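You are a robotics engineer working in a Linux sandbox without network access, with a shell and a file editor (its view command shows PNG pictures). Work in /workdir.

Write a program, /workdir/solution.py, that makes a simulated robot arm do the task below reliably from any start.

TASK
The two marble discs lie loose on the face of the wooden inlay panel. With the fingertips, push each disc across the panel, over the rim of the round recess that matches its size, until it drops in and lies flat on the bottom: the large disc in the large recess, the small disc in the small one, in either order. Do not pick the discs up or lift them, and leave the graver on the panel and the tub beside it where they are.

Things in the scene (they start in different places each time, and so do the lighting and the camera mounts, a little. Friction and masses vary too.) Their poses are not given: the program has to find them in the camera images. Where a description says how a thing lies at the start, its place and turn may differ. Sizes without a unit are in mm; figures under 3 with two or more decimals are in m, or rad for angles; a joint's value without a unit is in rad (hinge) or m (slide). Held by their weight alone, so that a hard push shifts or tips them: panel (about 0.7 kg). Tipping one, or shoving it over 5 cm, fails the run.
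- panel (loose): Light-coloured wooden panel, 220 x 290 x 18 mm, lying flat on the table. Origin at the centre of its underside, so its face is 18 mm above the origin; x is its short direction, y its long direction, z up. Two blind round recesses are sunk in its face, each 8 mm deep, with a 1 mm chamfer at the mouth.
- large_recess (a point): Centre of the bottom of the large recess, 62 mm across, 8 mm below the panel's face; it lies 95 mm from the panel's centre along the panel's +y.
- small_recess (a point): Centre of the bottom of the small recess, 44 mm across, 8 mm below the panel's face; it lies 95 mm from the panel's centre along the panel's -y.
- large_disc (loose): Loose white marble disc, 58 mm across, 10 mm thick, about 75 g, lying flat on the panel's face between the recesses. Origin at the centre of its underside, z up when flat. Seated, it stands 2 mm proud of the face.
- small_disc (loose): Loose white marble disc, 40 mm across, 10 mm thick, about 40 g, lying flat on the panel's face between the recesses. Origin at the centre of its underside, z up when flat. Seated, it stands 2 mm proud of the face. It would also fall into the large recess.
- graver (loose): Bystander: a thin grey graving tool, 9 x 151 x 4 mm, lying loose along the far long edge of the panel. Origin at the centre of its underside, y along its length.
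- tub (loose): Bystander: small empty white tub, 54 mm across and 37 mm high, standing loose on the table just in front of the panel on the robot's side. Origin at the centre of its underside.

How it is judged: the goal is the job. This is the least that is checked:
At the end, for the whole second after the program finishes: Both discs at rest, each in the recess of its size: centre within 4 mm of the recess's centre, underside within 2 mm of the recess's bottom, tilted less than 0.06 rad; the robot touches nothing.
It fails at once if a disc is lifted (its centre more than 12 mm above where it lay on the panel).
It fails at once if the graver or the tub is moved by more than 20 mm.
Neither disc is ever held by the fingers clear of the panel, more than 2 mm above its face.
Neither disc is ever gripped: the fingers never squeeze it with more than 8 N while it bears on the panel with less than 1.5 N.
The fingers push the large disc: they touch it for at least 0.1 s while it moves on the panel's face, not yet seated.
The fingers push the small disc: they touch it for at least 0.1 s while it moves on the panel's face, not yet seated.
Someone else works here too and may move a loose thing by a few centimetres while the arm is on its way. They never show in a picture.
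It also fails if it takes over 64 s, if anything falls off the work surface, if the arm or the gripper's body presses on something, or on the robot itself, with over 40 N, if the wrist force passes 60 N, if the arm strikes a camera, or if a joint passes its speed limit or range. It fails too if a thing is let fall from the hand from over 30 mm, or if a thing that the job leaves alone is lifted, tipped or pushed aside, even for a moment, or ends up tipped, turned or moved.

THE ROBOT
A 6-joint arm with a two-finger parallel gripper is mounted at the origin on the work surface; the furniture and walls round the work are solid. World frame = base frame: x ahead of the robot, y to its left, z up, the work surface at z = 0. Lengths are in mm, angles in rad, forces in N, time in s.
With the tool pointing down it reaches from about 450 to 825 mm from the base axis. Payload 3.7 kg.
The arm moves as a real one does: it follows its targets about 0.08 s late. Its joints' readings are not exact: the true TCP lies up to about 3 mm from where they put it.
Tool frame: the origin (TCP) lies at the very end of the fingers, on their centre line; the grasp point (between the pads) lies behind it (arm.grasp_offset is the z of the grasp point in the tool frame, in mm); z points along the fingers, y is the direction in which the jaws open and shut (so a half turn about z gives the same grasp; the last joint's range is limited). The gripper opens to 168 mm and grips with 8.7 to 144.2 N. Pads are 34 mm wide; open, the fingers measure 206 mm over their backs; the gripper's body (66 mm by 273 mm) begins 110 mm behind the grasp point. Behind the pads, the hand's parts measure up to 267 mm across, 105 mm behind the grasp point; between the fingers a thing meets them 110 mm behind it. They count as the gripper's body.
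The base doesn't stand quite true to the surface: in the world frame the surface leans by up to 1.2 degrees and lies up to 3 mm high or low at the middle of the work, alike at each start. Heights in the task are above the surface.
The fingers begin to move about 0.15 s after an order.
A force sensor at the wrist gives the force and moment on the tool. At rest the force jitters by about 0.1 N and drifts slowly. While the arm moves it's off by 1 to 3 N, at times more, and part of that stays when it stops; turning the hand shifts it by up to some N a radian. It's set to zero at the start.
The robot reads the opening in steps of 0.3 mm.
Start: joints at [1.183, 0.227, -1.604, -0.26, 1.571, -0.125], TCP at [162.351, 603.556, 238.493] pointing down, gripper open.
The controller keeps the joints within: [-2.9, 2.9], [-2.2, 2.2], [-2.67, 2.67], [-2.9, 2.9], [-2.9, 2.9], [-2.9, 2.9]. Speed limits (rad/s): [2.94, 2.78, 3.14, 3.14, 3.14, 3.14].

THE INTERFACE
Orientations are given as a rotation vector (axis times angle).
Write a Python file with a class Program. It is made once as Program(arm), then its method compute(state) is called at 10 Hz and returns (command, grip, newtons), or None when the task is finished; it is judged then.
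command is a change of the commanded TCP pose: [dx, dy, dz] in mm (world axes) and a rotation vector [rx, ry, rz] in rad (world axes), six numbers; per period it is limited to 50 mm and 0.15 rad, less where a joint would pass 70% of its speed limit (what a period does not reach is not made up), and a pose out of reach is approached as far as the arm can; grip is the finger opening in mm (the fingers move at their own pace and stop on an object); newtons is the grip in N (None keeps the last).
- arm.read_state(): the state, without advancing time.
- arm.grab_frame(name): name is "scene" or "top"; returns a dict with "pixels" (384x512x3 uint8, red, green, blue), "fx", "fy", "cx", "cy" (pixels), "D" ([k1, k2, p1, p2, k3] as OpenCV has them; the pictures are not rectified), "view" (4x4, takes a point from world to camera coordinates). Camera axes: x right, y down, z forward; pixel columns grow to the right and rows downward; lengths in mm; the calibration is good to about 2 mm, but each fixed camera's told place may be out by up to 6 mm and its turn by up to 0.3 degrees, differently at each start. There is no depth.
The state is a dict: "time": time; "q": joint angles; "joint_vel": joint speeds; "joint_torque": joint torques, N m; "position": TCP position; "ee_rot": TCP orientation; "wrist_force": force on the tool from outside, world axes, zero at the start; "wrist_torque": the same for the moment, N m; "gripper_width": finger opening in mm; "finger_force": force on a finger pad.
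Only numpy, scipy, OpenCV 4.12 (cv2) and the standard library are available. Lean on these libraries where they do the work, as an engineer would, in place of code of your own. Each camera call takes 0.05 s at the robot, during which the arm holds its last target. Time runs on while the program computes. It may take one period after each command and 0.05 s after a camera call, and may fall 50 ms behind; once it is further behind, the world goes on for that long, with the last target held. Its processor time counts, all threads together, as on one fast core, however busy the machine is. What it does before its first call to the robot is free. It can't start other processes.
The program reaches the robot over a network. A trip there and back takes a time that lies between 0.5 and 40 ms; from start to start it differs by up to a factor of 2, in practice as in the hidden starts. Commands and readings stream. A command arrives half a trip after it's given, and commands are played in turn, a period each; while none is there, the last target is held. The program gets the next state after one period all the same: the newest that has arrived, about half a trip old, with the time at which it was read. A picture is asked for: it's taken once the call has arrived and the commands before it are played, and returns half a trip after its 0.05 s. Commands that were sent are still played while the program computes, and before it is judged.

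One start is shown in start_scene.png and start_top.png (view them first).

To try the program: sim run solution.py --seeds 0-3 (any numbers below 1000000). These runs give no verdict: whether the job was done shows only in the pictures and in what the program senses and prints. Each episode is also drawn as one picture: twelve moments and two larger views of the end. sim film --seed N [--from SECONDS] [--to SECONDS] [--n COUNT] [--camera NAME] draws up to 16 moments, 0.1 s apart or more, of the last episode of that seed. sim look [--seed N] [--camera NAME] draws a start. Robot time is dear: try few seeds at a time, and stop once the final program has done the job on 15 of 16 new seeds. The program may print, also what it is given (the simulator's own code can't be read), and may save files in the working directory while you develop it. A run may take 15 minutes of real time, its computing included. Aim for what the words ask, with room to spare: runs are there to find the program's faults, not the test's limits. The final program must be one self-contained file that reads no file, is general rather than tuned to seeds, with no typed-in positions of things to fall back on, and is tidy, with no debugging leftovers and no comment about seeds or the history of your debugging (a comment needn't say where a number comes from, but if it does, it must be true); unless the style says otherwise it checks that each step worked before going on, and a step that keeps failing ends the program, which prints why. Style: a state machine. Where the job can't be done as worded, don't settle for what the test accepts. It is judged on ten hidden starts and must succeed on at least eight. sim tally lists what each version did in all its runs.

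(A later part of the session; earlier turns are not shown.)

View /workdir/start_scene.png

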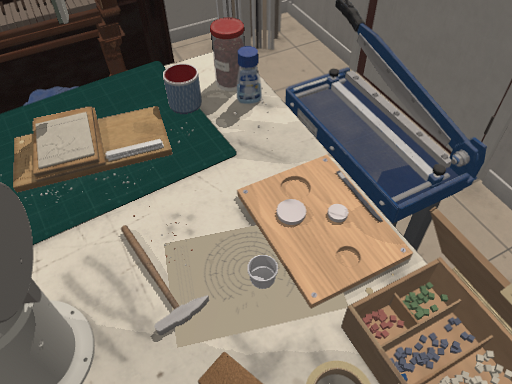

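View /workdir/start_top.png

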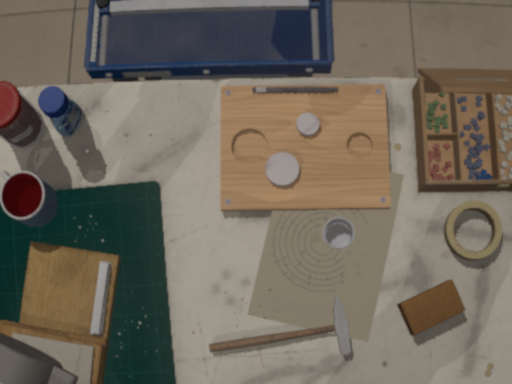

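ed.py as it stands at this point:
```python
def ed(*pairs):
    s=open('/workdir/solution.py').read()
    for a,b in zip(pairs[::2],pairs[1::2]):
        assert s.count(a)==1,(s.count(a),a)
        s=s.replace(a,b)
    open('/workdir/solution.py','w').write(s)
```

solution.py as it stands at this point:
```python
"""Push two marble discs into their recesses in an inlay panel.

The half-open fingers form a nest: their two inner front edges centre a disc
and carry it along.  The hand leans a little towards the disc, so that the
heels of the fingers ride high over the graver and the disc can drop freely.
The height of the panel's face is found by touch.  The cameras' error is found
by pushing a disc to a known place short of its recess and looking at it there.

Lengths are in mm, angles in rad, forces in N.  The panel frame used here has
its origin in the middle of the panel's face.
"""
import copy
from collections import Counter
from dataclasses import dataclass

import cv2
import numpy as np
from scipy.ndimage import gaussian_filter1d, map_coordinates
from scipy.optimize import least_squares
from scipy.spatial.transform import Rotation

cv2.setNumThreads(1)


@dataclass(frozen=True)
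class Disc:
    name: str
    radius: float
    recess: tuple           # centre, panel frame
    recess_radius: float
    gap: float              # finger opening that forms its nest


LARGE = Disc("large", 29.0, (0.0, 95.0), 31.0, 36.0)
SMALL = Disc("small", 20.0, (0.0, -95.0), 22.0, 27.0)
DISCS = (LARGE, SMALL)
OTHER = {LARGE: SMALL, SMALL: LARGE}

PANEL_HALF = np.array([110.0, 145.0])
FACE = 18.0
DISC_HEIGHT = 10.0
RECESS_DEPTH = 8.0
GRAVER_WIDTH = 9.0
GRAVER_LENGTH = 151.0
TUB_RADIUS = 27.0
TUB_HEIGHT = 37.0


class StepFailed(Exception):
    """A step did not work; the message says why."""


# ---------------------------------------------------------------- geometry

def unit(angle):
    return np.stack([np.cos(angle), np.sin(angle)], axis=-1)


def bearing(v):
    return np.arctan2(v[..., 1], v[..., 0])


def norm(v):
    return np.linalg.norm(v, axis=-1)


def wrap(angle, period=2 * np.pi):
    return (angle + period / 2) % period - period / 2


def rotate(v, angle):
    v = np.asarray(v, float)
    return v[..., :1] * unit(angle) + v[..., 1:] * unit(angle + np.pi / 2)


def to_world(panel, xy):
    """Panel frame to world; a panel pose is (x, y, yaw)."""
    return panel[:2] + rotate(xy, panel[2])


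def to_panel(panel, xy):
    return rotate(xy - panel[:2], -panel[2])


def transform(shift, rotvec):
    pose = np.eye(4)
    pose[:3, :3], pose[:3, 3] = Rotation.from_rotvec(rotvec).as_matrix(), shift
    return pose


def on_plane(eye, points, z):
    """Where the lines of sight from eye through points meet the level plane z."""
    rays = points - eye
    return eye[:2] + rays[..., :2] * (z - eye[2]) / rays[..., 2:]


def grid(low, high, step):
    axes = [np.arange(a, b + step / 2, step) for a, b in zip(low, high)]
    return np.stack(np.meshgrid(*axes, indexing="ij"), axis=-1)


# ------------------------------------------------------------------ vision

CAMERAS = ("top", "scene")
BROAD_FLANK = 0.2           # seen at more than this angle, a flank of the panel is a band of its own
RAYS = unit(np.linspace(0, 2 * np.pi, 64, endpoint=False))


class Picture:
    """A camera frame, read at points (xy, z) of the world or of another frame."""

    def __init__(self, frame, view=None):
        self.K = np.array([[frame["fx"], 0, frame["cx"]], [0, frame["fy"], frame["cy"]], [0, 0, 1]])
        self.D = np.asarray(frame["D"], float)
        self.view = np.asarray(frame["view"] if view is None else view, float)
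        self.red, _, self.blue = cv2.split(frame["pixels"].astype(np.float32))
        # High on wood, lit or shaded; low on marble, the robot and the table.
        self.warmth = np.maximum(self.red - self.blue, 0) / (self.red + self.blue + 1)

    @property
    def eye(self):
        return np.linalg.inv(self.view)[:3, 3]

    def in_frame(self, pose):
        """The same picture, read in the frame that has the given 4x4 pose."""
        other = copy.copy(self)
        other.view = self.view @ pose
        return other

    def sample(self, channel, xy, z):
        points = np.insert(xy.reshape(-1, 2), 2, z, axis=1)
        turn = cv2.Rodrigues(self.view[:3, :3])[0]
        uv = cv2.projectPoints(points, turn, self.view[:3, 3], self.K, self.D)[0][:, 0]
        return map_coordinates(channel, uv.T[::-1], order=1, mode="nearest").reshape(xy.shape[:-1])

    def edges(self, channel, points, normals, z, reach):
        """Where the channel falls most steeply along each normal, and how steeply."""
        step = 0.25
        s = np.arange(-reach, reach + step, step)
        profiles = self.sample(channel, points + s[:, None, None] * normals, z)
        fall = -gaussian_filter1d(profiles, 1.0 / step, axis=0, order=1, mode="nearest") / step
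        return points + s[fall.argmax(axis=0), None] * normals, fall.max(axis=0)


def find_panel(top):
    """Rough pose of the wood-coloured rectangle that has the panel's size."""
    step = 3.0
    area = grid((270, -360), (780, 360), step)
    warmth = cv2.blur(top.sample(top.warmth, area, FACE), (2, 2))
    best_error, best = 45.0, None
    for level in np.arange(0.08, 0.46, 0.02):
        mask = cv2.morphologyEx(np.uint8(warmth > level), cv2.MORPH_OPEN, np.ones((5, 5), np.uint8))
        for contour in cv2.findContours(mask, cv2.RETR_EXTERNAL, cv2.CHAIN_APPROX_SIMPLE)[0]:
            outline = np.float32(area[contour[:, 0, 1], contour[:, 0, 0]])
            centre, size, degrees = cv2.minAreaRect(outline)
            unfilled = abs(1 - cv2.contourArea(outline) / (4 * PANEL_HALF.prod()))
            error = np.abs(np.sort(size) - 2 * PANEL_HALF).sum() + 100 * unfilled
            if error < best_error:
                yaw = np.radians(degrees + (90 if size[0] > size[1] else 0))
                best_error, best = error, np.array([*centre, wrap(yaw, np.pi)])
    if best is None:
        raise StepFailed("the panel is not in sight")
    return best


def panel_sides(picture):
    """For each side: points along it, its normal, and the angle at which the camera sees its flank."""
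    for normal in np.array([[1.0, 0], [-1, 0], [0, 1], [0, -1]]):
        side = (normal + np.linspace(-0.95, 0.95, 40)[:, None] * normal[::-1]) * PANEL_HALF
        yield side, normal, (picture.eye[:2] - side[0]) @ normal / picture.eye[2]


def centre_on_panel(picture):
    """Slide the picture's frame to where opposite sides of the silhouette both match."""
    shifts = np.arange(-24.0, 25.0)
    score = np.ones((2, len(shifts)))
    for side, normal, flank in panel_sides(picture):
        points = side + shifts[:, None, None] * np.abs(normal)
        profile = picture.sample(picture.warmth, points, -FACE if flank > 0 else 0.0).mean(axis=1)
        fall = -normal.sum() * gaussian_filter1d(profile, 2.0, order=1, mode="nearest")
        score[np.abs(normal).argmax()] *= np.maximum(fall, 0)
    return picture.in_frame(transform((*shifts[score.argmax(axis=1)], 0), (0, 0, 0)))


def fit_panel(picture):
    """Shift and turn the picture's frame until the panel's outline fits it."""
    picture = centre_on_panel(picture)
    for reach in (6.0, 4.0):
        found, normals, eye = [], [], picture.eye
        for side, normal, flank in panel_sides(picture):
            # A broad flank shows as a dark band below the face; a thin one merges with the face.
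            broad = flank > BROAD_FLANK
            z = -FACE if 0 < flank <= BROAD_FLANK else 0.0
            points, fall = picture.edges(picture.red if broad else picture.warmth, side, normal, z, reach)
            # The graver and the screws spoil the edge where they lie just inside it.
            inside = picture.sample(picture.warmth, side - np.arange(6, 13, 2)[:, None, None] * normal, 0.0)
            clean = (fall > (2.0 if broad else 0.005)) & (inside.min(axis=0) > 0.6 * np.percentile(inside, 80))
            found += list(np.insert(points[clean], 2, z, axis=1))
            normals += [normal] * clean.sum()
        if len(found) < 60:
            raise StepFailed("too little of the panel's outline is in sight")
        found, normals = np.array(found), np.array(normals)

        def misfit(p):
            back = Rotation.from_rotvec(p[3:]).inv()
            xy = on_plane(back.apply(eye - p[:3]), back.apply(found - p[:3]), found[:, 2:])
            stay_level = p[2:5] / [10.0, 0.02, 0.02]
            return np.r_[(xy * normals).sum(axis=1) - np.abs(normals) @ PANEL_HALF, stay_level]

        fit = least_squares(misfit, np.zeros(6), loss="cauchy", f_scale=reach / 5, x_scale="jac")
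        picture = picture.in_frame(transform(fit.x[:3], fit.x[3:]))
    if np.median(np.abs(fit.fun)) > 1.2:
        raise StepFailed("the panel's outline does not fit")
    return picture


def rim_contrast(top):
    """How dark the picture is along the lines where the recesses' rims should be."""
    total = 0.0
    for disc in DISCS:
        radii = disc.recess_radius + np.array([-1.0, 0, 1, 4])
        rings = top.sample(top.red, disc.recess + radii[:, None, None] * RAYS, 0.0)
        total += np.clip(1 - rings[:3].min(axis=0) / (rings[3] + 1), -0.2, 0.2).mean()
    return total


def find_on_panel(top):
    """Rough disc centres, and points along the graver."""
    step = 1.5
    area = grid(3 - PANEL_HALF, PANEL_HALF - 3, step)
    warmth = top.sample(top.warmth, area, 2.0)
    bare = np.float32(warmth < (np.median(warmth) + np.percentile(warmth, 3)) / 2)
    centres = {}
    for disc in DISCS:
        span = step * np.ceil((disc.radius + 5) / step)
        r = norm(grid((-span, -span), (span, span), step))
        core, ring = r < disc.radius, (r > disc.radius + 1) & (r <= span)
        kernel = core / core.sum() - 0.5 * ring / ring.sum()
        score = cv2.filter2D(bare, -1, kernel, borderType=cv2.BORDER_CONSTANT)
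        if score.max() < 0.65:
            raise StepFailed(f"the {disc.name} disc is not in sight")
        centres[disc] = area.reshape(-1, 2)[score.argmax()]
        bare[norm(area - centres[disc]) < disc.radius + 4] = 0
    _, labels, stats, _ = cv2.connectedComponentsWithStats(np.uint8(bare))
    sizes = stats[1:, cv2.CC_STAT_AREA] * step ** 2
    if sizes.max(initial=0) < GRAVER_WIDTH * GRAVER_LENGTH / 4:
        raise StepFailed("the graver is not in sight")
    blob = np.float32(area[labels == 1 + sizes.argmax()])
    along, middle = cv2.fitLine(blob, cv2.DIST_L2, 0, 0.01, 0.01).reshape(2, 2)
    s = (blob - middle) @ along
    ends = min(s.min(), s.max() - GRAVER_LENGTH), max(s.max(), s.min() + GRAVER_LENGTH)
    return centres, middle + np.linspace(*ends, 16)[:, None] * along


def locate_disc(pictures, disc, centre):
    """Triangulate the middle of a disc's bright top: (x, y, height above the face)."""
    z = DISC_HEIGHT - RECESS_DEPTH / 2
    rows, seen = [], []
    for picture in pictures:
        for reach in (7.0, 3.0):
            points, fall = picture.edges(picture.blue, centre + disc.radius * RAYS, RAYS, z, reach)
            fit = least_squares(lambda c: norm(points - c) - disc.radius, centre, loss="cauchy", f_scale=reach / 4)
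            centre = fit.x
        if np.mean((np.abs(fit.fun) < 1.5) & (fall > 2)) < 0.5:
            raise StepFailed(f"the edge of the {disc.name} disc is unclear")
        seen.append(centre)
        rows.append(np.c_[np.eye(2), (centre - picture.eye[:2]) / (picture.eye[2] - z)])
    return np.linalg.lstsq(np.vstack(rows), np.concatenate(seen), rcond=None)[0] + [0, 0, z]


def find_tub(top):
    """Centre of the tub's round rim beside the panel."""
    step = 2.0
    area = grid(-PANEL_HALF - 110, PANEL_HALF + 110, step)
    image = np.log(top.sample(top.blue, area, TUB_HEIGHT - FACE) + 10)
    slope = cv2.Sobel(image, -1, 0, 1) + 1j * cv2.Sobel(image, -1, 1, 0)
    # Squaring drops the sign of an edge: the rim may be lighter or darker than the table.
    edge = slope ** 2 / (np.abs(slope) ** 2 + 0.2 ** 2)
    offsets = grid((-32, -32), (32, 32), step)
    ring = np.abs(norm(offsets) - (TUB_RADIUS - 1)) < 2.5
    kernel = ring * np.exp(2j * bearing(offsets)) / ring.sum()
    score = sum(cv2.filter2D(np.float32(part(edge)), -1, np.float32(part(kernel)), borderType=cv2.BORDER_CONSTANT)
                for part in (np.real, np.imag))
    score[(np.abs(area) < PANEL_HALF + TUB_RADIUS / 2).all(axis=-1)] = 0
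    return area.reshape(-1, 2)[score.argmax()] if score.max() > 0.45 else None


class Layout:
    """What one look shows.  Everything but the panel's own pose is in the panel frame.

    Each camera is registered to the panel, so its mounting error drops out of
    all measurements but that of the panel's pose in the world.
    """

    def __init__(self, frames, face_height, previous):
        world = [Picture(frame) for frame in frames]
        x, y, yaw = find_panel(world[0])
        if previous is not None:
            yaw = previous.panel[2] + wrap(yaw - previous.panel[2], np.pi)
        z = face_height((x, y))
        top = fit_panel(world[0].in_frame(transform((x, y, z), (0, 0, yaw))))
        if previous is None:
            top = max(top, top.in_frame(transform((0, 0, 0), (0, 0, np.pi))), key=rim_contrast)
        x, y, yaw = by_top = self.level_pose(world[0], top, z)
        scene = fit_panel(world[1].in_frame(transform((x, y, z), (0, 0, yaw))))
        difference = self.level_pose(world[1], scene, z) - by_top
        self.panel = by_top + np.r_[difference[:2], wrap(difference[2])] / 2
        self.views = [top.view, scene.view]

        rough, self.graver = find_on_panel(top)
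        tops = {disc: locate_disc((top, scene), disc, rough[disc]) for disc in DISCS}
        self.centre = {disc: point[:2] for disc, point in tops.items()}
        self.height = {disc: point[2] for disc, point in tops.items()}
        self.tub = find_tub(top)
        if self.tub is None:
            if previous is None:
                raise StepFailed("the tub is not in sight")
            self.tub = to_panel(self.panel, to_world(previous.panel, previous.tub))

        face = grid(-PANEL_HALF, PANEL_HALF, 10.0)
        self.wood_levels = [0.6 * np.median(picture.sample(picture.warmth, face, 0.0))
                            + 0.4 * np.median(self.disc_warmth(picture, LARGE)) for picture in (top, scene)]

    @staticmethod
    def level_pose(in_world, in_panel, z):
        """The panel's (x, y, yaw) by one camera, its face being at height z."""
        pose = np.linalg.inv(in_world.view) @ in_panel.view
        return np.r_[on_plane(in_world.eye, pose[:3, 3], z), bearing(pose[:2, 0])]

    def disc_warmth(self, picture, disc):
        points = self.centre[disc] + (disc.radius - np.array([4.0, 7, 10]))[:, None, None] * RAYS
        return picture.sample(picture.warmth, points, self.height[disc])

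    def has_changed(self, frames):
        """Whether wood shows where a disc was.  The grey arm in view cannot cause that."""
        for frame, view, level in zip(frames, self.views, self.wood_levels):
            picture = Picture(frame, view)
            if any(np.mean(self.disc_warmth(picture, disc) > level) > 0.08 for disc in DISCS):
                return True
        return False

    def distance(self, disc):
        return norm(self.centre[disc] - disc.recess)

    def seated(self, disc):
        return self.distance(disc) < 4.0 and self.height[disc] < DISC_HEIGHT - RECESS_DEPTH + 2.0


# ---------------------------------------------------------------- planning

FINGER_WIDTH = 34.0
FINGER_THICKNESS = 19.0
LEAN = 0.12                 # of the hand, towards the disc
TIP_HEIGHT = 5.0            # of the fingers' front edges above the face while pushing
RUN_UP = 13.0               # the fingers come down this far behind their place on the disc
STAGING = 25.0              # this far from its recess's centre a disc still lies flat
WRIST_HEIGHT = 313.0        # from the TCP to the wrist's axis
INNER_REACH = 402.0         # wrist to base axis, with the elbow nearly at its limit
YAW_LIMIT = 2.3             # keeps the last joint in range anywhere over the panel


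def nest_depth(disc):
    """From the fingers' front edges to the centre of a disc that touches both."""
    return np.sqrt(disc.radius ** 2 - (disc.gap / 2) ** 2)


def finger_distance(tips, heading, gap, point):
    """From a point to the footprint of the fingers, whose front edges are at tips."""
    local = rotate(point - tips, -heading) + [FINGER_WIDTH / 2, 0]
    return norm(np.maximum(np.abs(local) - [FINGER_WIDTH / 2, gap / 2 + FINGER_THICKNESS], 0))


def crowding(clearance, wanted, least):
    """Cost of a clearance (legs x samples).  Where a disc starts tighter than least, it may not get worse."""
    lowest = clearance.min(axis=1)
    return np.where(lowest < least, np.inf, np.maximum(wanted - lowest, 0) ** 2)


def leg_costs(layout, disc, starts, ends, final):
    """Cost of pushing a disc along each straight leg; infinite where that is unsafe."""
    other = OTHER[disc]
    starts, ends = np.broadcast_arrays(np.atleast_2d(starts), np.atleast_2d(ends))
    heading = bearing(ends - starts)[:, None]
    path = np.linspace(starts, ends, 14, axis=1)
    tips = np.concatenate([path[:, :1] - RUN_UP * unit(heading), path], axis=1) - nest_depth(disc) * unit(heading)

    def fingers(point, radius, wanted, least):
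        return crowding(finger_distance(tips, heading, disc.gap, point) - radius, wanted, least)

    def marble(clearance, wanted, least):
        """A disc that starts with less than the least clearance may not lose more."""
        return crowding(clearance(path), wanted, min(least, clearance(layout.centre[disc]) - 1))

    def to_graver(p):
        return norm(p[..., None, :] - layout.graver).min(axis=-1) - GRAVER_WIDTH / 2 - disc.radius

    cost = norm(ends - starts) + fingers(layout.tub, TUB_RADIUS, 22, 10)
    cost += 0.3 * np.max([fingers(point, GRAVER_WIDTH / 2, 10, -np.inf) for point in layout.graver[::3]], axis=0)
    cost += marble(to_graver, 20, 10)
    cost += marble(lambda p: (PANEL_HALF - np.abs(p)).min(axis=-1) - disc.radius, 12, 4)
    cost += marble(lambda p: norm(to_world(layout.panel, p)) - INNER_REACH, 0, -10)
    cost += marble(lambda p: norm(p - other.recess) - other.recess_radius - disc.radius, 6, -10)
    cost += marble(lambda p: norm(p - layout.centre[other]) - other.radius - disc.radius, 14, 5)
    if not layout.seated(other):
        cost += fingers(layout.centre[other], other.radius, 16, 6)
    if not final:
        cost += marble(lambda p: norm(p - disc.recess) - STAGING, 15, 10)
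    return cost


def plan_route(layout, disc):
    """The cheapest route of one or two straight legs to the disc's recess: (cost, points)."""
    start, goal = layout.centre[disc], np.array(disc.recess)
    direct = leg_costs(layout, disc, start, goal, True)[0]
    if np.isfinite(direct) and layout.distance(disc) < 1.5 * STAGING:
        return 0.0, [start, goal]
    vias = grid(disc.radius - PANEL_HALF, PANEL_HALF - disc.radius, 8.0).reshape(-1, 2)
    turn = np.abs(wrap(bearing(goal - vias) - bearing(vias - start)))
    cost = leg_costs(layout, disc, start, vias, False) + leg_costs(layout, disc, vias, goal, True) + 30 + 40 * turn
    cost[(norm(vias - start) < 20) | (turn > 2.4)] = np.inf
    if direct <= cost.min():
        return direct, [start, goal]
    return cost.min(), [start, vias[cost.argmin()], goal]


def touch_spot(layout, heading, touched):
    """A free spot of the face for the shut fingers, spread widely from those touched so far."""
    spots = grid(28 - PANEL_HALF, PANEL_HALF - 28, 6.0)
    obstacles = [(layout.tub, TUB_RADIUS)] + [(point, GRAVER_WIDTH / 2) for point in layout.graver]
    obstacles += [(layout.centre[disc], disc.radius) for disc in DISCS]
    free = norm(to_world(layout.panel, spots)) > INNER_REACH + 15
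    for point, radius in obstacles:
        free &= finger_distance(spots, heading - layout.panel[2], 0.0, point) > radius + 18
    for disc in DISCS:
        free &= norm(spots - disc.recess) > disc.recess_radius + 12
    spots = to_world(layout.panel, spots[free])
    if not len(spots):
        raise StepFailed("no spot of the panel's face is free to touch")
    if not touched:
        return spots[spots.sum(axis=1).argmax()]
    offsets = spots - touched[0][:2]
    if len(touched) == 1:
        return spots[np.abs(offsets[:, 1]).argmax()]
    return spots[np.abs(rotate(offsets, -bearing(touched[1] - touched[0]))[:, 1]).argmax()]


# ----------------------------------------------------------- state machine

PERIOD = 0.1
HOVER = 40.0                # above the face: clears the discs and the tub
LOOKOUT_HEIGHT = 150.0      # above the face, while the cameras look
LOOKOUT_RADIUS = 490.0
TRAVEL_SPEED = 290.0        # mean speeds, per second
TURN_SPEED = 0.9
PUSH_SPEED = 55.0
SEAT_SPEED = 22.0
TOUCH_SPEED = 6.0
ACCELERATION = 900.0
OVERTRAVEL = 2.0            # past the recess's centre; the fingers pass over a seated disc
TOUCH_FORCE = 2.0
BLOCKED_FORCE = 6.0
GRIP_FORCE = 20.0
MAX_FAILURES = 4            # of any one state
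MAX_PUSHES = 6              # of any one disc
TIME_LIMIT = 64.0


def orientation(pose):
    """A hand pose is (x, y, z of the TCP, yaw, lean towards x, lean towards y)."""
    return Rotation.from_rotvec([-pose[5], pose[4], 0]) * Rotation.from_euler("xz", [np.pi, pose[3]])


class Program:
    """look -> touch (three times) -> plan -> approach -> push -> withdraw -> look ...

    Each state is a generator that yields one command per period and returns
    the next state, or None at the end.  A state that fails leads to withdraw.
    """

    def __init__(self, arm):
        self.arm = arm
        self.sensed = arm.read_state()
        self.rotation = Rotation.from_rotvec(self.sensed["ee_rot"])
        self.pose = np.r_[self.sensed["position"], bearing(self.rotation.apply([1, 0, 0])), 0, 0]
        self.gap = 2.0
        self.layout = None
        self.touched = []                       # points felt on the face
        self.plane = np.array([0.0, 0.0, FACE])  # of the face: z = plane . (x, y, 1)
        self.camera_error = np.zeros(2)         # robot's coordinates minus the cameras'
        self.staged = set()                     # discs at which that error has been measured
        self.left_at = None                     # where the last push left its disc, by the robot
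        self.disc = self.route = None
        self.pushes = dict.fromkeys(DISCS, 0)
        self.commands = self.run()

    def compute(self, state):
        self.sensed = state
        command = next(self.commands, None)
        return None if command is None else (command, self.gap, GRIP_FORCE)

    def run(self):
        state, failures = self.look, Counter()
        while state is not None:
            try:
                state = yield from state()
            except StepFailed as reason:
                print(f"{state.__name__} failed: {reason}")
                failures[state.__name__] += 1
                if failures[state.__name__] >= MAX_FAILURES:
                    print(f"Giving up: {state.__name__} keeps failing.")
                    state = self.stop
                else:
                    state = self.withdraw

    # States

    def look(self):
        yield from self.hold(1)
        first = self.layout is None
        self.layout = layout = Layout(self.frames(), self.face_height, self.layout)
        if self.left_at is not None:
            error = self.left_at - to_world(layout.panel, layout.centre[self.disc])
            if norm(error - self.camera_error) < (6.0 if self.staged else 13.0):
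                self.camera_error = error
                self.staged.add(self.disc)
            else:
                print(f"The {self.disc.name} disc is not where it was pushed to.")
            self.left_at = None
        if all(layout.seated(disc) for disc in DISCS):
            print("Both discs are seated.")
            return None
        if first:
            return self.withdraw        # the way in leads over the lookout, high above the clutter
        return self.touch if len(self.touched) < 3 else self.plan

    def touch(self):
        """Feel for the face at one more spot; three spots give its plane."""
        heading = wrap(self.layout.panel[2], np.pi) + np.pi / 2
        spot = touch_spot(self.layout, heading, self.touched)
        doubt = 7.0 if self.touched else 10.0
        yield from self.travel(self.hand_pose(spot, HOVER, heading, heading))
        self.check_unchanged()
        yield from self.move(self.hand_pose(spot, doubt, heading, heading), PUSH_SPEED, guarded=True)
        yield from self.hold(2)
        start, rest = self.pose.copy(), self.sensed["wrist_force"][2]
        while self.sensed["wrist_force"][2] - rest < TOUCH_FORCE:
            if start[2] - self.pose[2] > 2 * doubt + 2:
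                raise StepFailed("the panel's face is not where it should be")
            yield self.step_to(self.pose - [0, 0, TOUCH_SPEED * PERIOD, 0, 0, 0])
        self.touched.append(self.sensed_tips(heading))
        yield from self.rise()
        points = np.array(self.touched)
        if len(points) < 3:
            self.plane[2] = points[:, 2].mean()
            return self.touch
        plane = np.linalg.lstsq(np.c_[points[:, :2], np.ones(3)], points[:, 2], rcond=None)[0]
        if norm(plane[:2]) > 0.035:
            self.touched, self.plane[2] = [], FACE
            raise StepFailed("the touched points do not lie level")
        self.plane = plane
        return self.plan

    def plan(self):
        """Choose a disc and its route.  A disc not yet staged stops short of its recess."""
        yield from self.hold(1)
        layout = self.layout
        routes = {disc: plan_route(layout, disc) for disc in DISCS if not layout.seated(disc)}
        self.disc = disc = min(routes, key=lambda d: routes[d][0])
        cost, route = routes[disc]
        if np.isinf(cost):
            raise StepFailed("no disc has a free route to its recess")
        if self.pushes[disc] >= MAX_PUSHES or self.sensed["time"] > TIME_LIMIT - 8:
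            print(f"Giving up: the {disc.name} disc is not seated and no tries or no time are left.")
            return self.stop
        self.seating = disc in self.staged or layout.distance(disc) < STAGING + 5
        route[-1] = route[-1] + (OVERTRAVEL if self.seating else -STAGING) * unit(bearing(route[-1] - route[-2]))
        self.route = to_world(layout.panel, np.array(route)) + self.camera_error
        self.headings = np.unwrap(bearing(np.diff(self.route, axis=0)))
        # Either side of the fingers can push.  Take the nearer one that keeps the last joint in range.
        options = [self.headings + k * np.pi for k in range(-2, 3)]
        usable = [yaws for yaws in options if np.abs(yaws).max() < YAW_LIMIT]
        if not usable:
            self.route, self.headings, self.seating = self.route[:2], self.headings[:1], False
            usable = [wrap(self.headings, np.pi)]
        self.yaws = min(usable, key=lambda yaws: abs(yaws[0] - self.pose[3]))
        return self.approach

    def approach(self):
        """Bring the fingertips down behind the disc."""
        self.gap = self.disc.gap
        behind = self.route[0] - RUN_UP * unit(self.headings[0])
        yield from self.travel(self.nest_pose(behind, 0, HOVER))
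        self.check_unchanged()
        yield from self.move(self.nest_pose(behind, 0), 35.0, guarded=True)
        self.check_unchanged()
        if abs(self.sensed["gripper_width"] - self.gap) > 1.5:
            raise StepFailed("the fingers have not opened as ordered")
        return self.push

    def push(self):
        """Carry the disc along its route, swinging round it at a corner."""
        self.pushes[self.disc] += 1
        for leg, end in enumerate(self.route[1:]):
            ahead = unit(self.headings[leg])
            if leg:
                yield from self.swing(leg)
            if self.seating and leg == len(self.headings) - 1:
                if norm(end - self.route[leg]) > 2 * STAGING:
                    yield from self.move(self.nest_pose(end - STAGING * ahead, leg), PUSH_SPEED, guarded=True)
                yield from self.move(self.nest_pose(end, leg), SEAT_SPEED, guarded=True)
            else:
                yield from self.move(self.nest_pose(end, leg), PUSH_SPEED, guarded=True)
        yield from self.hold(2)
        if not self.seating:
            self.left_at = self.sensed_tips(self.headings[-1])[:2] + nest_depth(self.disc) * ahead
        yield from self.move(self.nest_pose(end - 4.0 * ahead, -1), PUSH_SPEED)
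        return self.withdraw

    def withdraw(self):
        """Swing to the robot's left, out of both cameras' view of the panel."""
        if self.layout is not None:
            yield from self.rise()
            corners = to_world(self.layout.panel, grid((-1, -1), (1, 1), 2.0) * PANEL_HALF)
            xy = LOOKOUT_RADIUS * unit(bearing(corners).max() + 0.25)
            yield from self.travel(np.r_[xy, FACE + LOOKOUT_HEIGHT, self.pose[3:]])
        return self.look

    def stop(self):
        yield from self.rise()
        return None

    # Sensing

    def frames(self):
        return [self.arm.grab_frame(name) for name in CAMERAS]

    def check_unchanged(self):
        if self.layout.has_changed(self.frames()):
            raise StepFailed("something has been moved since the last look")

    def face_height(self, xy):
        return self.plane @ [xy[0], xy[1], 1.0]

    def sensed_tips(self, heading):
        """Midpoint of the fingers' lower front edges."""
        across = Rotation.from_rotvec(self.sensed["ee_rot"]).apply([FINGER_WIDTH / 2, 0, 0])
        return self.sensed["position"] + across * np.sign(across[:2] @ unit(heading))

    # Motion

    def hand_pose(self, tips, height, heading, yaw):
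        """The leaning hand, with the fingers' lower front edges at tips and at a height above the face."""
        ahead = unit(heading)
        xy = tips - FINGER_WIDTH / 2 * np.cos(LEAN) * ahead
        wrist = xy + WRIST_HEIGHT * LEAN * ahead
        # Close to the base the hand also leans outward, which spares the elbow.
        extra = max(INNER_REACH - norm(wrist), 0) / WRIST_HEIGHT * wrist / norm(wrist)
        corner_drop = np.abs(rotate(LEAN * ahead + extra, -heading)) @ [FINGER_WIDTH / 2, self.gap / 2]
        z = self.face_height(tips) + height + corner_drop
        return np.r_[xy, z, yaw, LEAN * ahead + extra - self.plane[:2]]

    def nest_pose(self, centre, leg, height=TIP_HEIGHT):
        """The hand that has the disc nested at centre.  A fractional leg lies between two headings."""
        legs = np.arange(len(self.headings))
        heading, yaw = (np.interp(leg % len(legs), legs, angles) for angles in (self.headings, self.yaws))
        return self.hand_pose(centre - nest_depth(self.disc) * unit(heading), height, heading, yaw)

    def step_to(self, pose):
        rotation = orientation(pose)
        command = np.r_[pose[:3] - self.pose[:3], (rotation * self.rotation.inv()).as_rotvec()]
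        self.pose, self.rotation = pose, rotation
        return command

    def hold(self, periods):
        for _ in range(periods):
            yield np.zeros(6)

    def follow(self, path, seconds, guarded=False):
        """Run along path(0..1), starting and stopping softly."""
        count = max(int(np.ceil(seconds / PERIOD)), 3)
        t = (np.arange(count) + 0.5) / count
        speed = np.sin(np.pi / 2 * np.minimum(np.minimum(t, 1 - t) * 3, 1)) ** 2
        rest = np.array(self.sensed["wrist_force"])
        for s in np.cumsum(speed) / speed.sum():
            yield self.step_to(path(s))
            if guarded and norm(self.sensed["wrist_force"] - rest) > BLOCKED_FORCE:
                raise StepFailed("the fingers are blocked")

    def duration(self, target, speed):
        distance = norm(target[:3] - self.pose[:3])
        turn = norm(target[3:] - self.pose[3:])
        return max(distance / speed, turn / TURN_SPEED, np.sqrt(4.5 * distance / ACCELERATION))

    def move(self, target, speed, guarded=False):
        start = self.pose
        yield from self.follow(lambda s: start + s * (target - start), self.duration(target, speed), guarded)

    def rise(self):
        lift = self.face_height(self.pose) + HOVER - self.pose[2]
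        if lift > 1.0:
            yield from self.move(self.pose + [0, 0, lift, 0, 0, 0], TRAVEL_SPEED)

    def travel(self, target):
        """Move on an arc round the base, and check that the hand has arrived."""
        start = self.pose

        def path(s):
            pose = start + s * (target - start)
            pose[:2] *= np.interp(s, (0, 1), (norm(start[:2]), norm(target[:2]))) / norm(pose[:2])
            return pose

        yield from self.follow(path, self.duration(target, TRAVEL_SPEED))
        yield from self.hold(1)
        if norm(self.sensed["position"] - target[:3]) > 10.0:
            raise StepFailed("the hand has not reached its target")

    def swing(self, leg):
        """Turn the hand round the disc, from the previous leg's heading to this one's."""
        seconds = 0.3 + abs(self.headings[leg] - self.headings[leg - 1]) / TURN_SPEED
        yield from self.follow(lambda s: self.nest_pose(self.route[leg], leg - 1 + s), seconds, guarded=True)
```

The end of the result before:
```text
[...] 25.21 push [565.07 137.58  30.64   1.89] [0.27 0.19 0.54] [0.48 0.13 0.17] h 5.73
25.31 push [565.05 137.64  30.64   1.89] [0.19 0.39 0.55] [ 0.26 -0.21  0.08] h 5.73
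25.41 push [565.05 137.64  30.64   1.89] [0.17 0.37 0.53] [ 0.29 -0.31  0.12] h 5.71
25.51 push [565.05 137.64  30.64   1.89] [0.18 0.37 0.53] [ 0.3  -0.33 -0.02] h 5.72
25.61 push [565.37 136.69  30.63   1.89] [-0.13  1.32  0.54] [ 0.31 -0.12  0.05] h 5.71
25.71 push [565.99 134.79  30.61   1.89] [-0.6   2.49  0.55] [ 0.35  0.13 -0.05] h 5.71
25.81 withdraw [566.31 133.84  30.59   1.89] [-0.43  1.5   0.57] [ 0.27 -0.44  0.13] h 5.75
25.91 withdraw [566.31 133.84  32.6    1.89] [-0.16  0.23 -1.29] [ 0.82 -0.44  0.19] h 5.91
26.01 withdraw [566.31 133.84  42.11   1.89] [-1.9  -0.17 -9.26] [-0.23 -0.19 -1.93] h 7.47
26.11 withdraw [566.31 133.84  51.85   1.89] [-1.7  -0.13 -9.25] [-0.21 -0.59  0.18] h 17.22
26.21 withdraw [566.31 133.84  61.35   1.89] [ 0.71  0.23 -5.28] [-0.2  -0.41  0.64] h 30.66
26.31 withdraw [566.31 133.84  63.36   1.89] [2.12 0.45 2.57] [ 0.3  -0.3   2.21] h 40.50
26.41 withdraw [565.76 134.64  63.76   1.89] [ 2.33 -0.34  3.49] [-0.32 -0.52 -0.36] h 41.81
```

```bash
cd /workdir; python3 - <<'E'
from ed import ed
ed("doubt = 7.0 if self.touched else 10.0","doubt = 8.0 if self.touched else 13.0      # of the face's height here",
"TOUCH_SPEED = 6.0","TOUCH_SPEED = 7.0",
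"""(disc.gap / 2) ** 2)
""","""(disc.gap / 2) ** 2) + LEAN * (DISC_HEIGHT - TIP_HEIGHT)
""",
"""        self.seating = disc in self.staged or layout""","""        hurry = bool(self.staged) and self.sensed["time"] > TIME_LIMIT - 26
        self.seating = hurry or disc in self.staged or layout""")
E
cat solution.py dbg_tail.py > dev.py; time sim run dev.py --seeds 0-3
```

```text
seed 0: ran (45.25 s, 0.38 s of it while the program computed)
  peaks (forces smoothed over 0.04 s; joint_speed as a share of its limit): {'wrist_N': 18.54, 'joint_speed': 0.29}
  printed:
    0.1 look [495.98  70.8   -0.2 ] [ 36.02 -72.31   9.96] [-67.23 161.47   9.48] tub [-154.  -23.] gr [99.36 14.75]
    1.8 look [495.95  70.81  -0.2 ] [ 36.07 -72.26   9.84] [-67.18 161.45   9.49] tub [-154.  -23.] gr [99.37 14.75]
    14.6 plan large [1.84] [1.84] False
    20.6 look [494.67  69.37  -0.2 ] [ 13.8  -21.07   9.66] [-67.15 161.49   9.32] tub [-154.  -23.] gr [99.31 14.75] err [-1.37  1.24]
    20.9 plan large [1.95] [1.95] True
    28.1 look [494.68  69.38  -0.2 ] [-1.04  2.01  1.87] [-67.2  161.4    9.48] tub [-154.  -23.] gr [99.35 14.73]
    28.4 plan small [-1.37] [1.77] False
    36.2 look [494.68  69.41  -0.2 ] [-1.02  1.97  1.8 ] [-11.95  25.99   9.97] tub [-154.  -23.] gr [99.42 14.74] err [ 0.5  -1.45]
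    36.5 plan small [-1.34] [1.81] True
    Both discs are seated.
    43.7 look [494.67  69.43  -0.2 ] [-0.98  1.94  1.85] [ 0.25 -1.55  1.79] tub [-154.  -23.] gr [99.48 14.74]
    END 43.7 1799188436993579568 plane [1.33 1.59] 21.21
seed 1: ran (48.55 s, 0.33 s of it while the program computed)
  peaks (forces smoothed over 0.04 s; joint_speed as a share of its limit): {'wrist_N': 15.18, 'joint_speed': 0.34}
  printed:
    0.1 look [526.31  45.77   0.18] [ -53.67 -198.22   11.5 ] [ 19.15 117.87  11.62] tub [-154.  -39.] gr [100.92 -11.47]
    1.9 look [526.29  45.77   0.18] [ -53.65 -198.25   11.53] [ 19.24 117.93  11.52] tub [-154.  -39.] gr [100.95 -11.47]
    14.6 plan small [-1.46 -1.71] [1.68 1.43] False
    22.2 look [525.04  44.45   0.18] [ -53.63 -198.19   11.49] [ 6.18 27.33 11.49] tub [-154.  -37.] gr [100.85 -11.47] err [ 3.75 -2.62]
    22.4 plan small [-1.61] [1.53] True
    29.6 look [525.03  44.47   0.18] [ -53.66 -198.22   11.43] [-1.72 -2.12  2.62] tub [-154.  -37.] gr [100.86 -11.47]
    29.9 plan large [1.85 1.42] [1.85 1.42] False
    39.7 look [525.02  44.5    0.18] [ -8.14 -26.4   11.34] [-1.82 -2.18  2.88] tub [-154.  -37.] gr [100.85 -11.47] err [3.3  0.27]
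    40.0 plan large [1.45] [1.45] True
    Both discs are seated.
    47.0 look [525.04  44.48   0.18] [-0.46 -0.19  3.17] [-1.78 -2.13  2.82] tub [-154.  -37.] gr [100.84 -11.47]
    END 47.0 1799188436979880898 plane [1.28 1.6 ] 21.37
seed 2: ran (45.26 s, 0.47 s of it while the program computed)
  peaks (forces smoothed over 0.04 s; joint_speed as a share of its limit): {'wrist_N': 10.9, 'joint_speed': 0.29}
  printed:
    0.1 look [520.85  81.38  -0.16] [ 36.99 -66.85   9.68] [-63.5   86.27   9.79] tub [-154.   -9.] gr [100.59  -3.26]
    1.8 look [520.76  81.38  -0.16] [ 37.09 -66.82   9.62] [-63.53  86.03   9.91] tub [-154.   -9.] gr [100.66  -3.25]
    14.8 plan large [1.92] [1.92] False
    20.9 look [519.35  79.7   -0.16] [ 13.39 -18.94  10.06] [-63.32  86.27   9.88] tub [-154.   -9.] gr [100.55  -3.26] err [-0.27 -0.29]
    21.2 plan large [2.02] [2.02] True
    28.1 look [519.34  79.72  -0.16] [-1.6   1.7   1.65] [-63.31  86.25   9.95] tub [-154.   -9.] gr [100.52  -3.26]
    28.4 plan small [-1.29 -0.95] [1.86 2.19] False
    36.2 look [519.37  79.72  -0.16] [-1.67  1.68  1.68] [-19.9   19.66   9.84] tub [-156.   -9.] gr [100.53  -3.26] err [ 1.61 -2.62]
    36.5 plan small [-0.94] [2.2] True
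    Both discs are seated.
    43.7 look [519.34  79.72  -0.16] [-1.61  1.73  1.6 ] [ 0.14 -1.04  1.5 ] tub [-154.   -9.] gr [100.53  -3.26]
    END 43.7 1799188436971000451 plane [1.17 1.62] 21.36
seed 3: ran (45.67 s, 0.32 s of it while the program computed)
  peaks (forces smoothed over 0.04 s; joint_speed as a share of its limit): {'wrist_N': 12.11, 'joint_speed': 0.31}
  printed:
    0.1 look [484.45  73.11   0.03] [  40.87 -132.78   10.35] [-49.72  -5.14  10.32] tub [-154.   39.] gr [100.36  14.77]
    1.8 look [484.46  73.11   0.03] [  40.85 -132.82   10.39] [-49.71  -5.16  10.37] tub [-154.   39.] gr [100.3   14.77]
    14.4 plan small [0.14] [0.14] False
    20.8 look [483.09  71.72   0.04] [  40.85 -132.73   10.26] [-27.05  -4.79  10.64] tub [-154.   41.] gr [100.34  15.51] err [3.23 4.44]
    21.1 plan small [0.21] [0.21] True
    28.6 look [483.07  71.76   0.04] [  40.83 -132.81   10.37] [ 1.31 -0.37  2.5 ] tub [-154.   41.] gr [100.41  15.51]
    28.9 plan large [1.91] [-1.23] False
    36.8 look [483.09  71.72   0.04] [  9.89 -24.58   9.53] [ 1.35 -0.28  2.4 ] tub [-154.   41.] gr [100.42  15.51] err [0.86 5.3 ]
    37.1 plan large [1.99] [-1.15] True
    Both discs are seated.
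    44.1 look [483.08  71.73   0.04] [-1.56  1.45  1.87] [ 1.38 -0.28  2.34] tub [-154.   41.] gr [100.34  15.51]
    END 44.1 1799188436989936775 plane [1.27 1.59] 21.38
seed 0 drawn, picture: /workdir/pics/film_23_0.png
seed 1 drawn, picture: /workdir/pics/film_23_1.png
seed 2 drawn, picture: /workdir/pics/film_23_2.png
seed 3 drawn, picture: /workdir/pics/film_23_3.png
4 run

real	0m43.044s
user	0m0.032s
sys	0m0.005s
```

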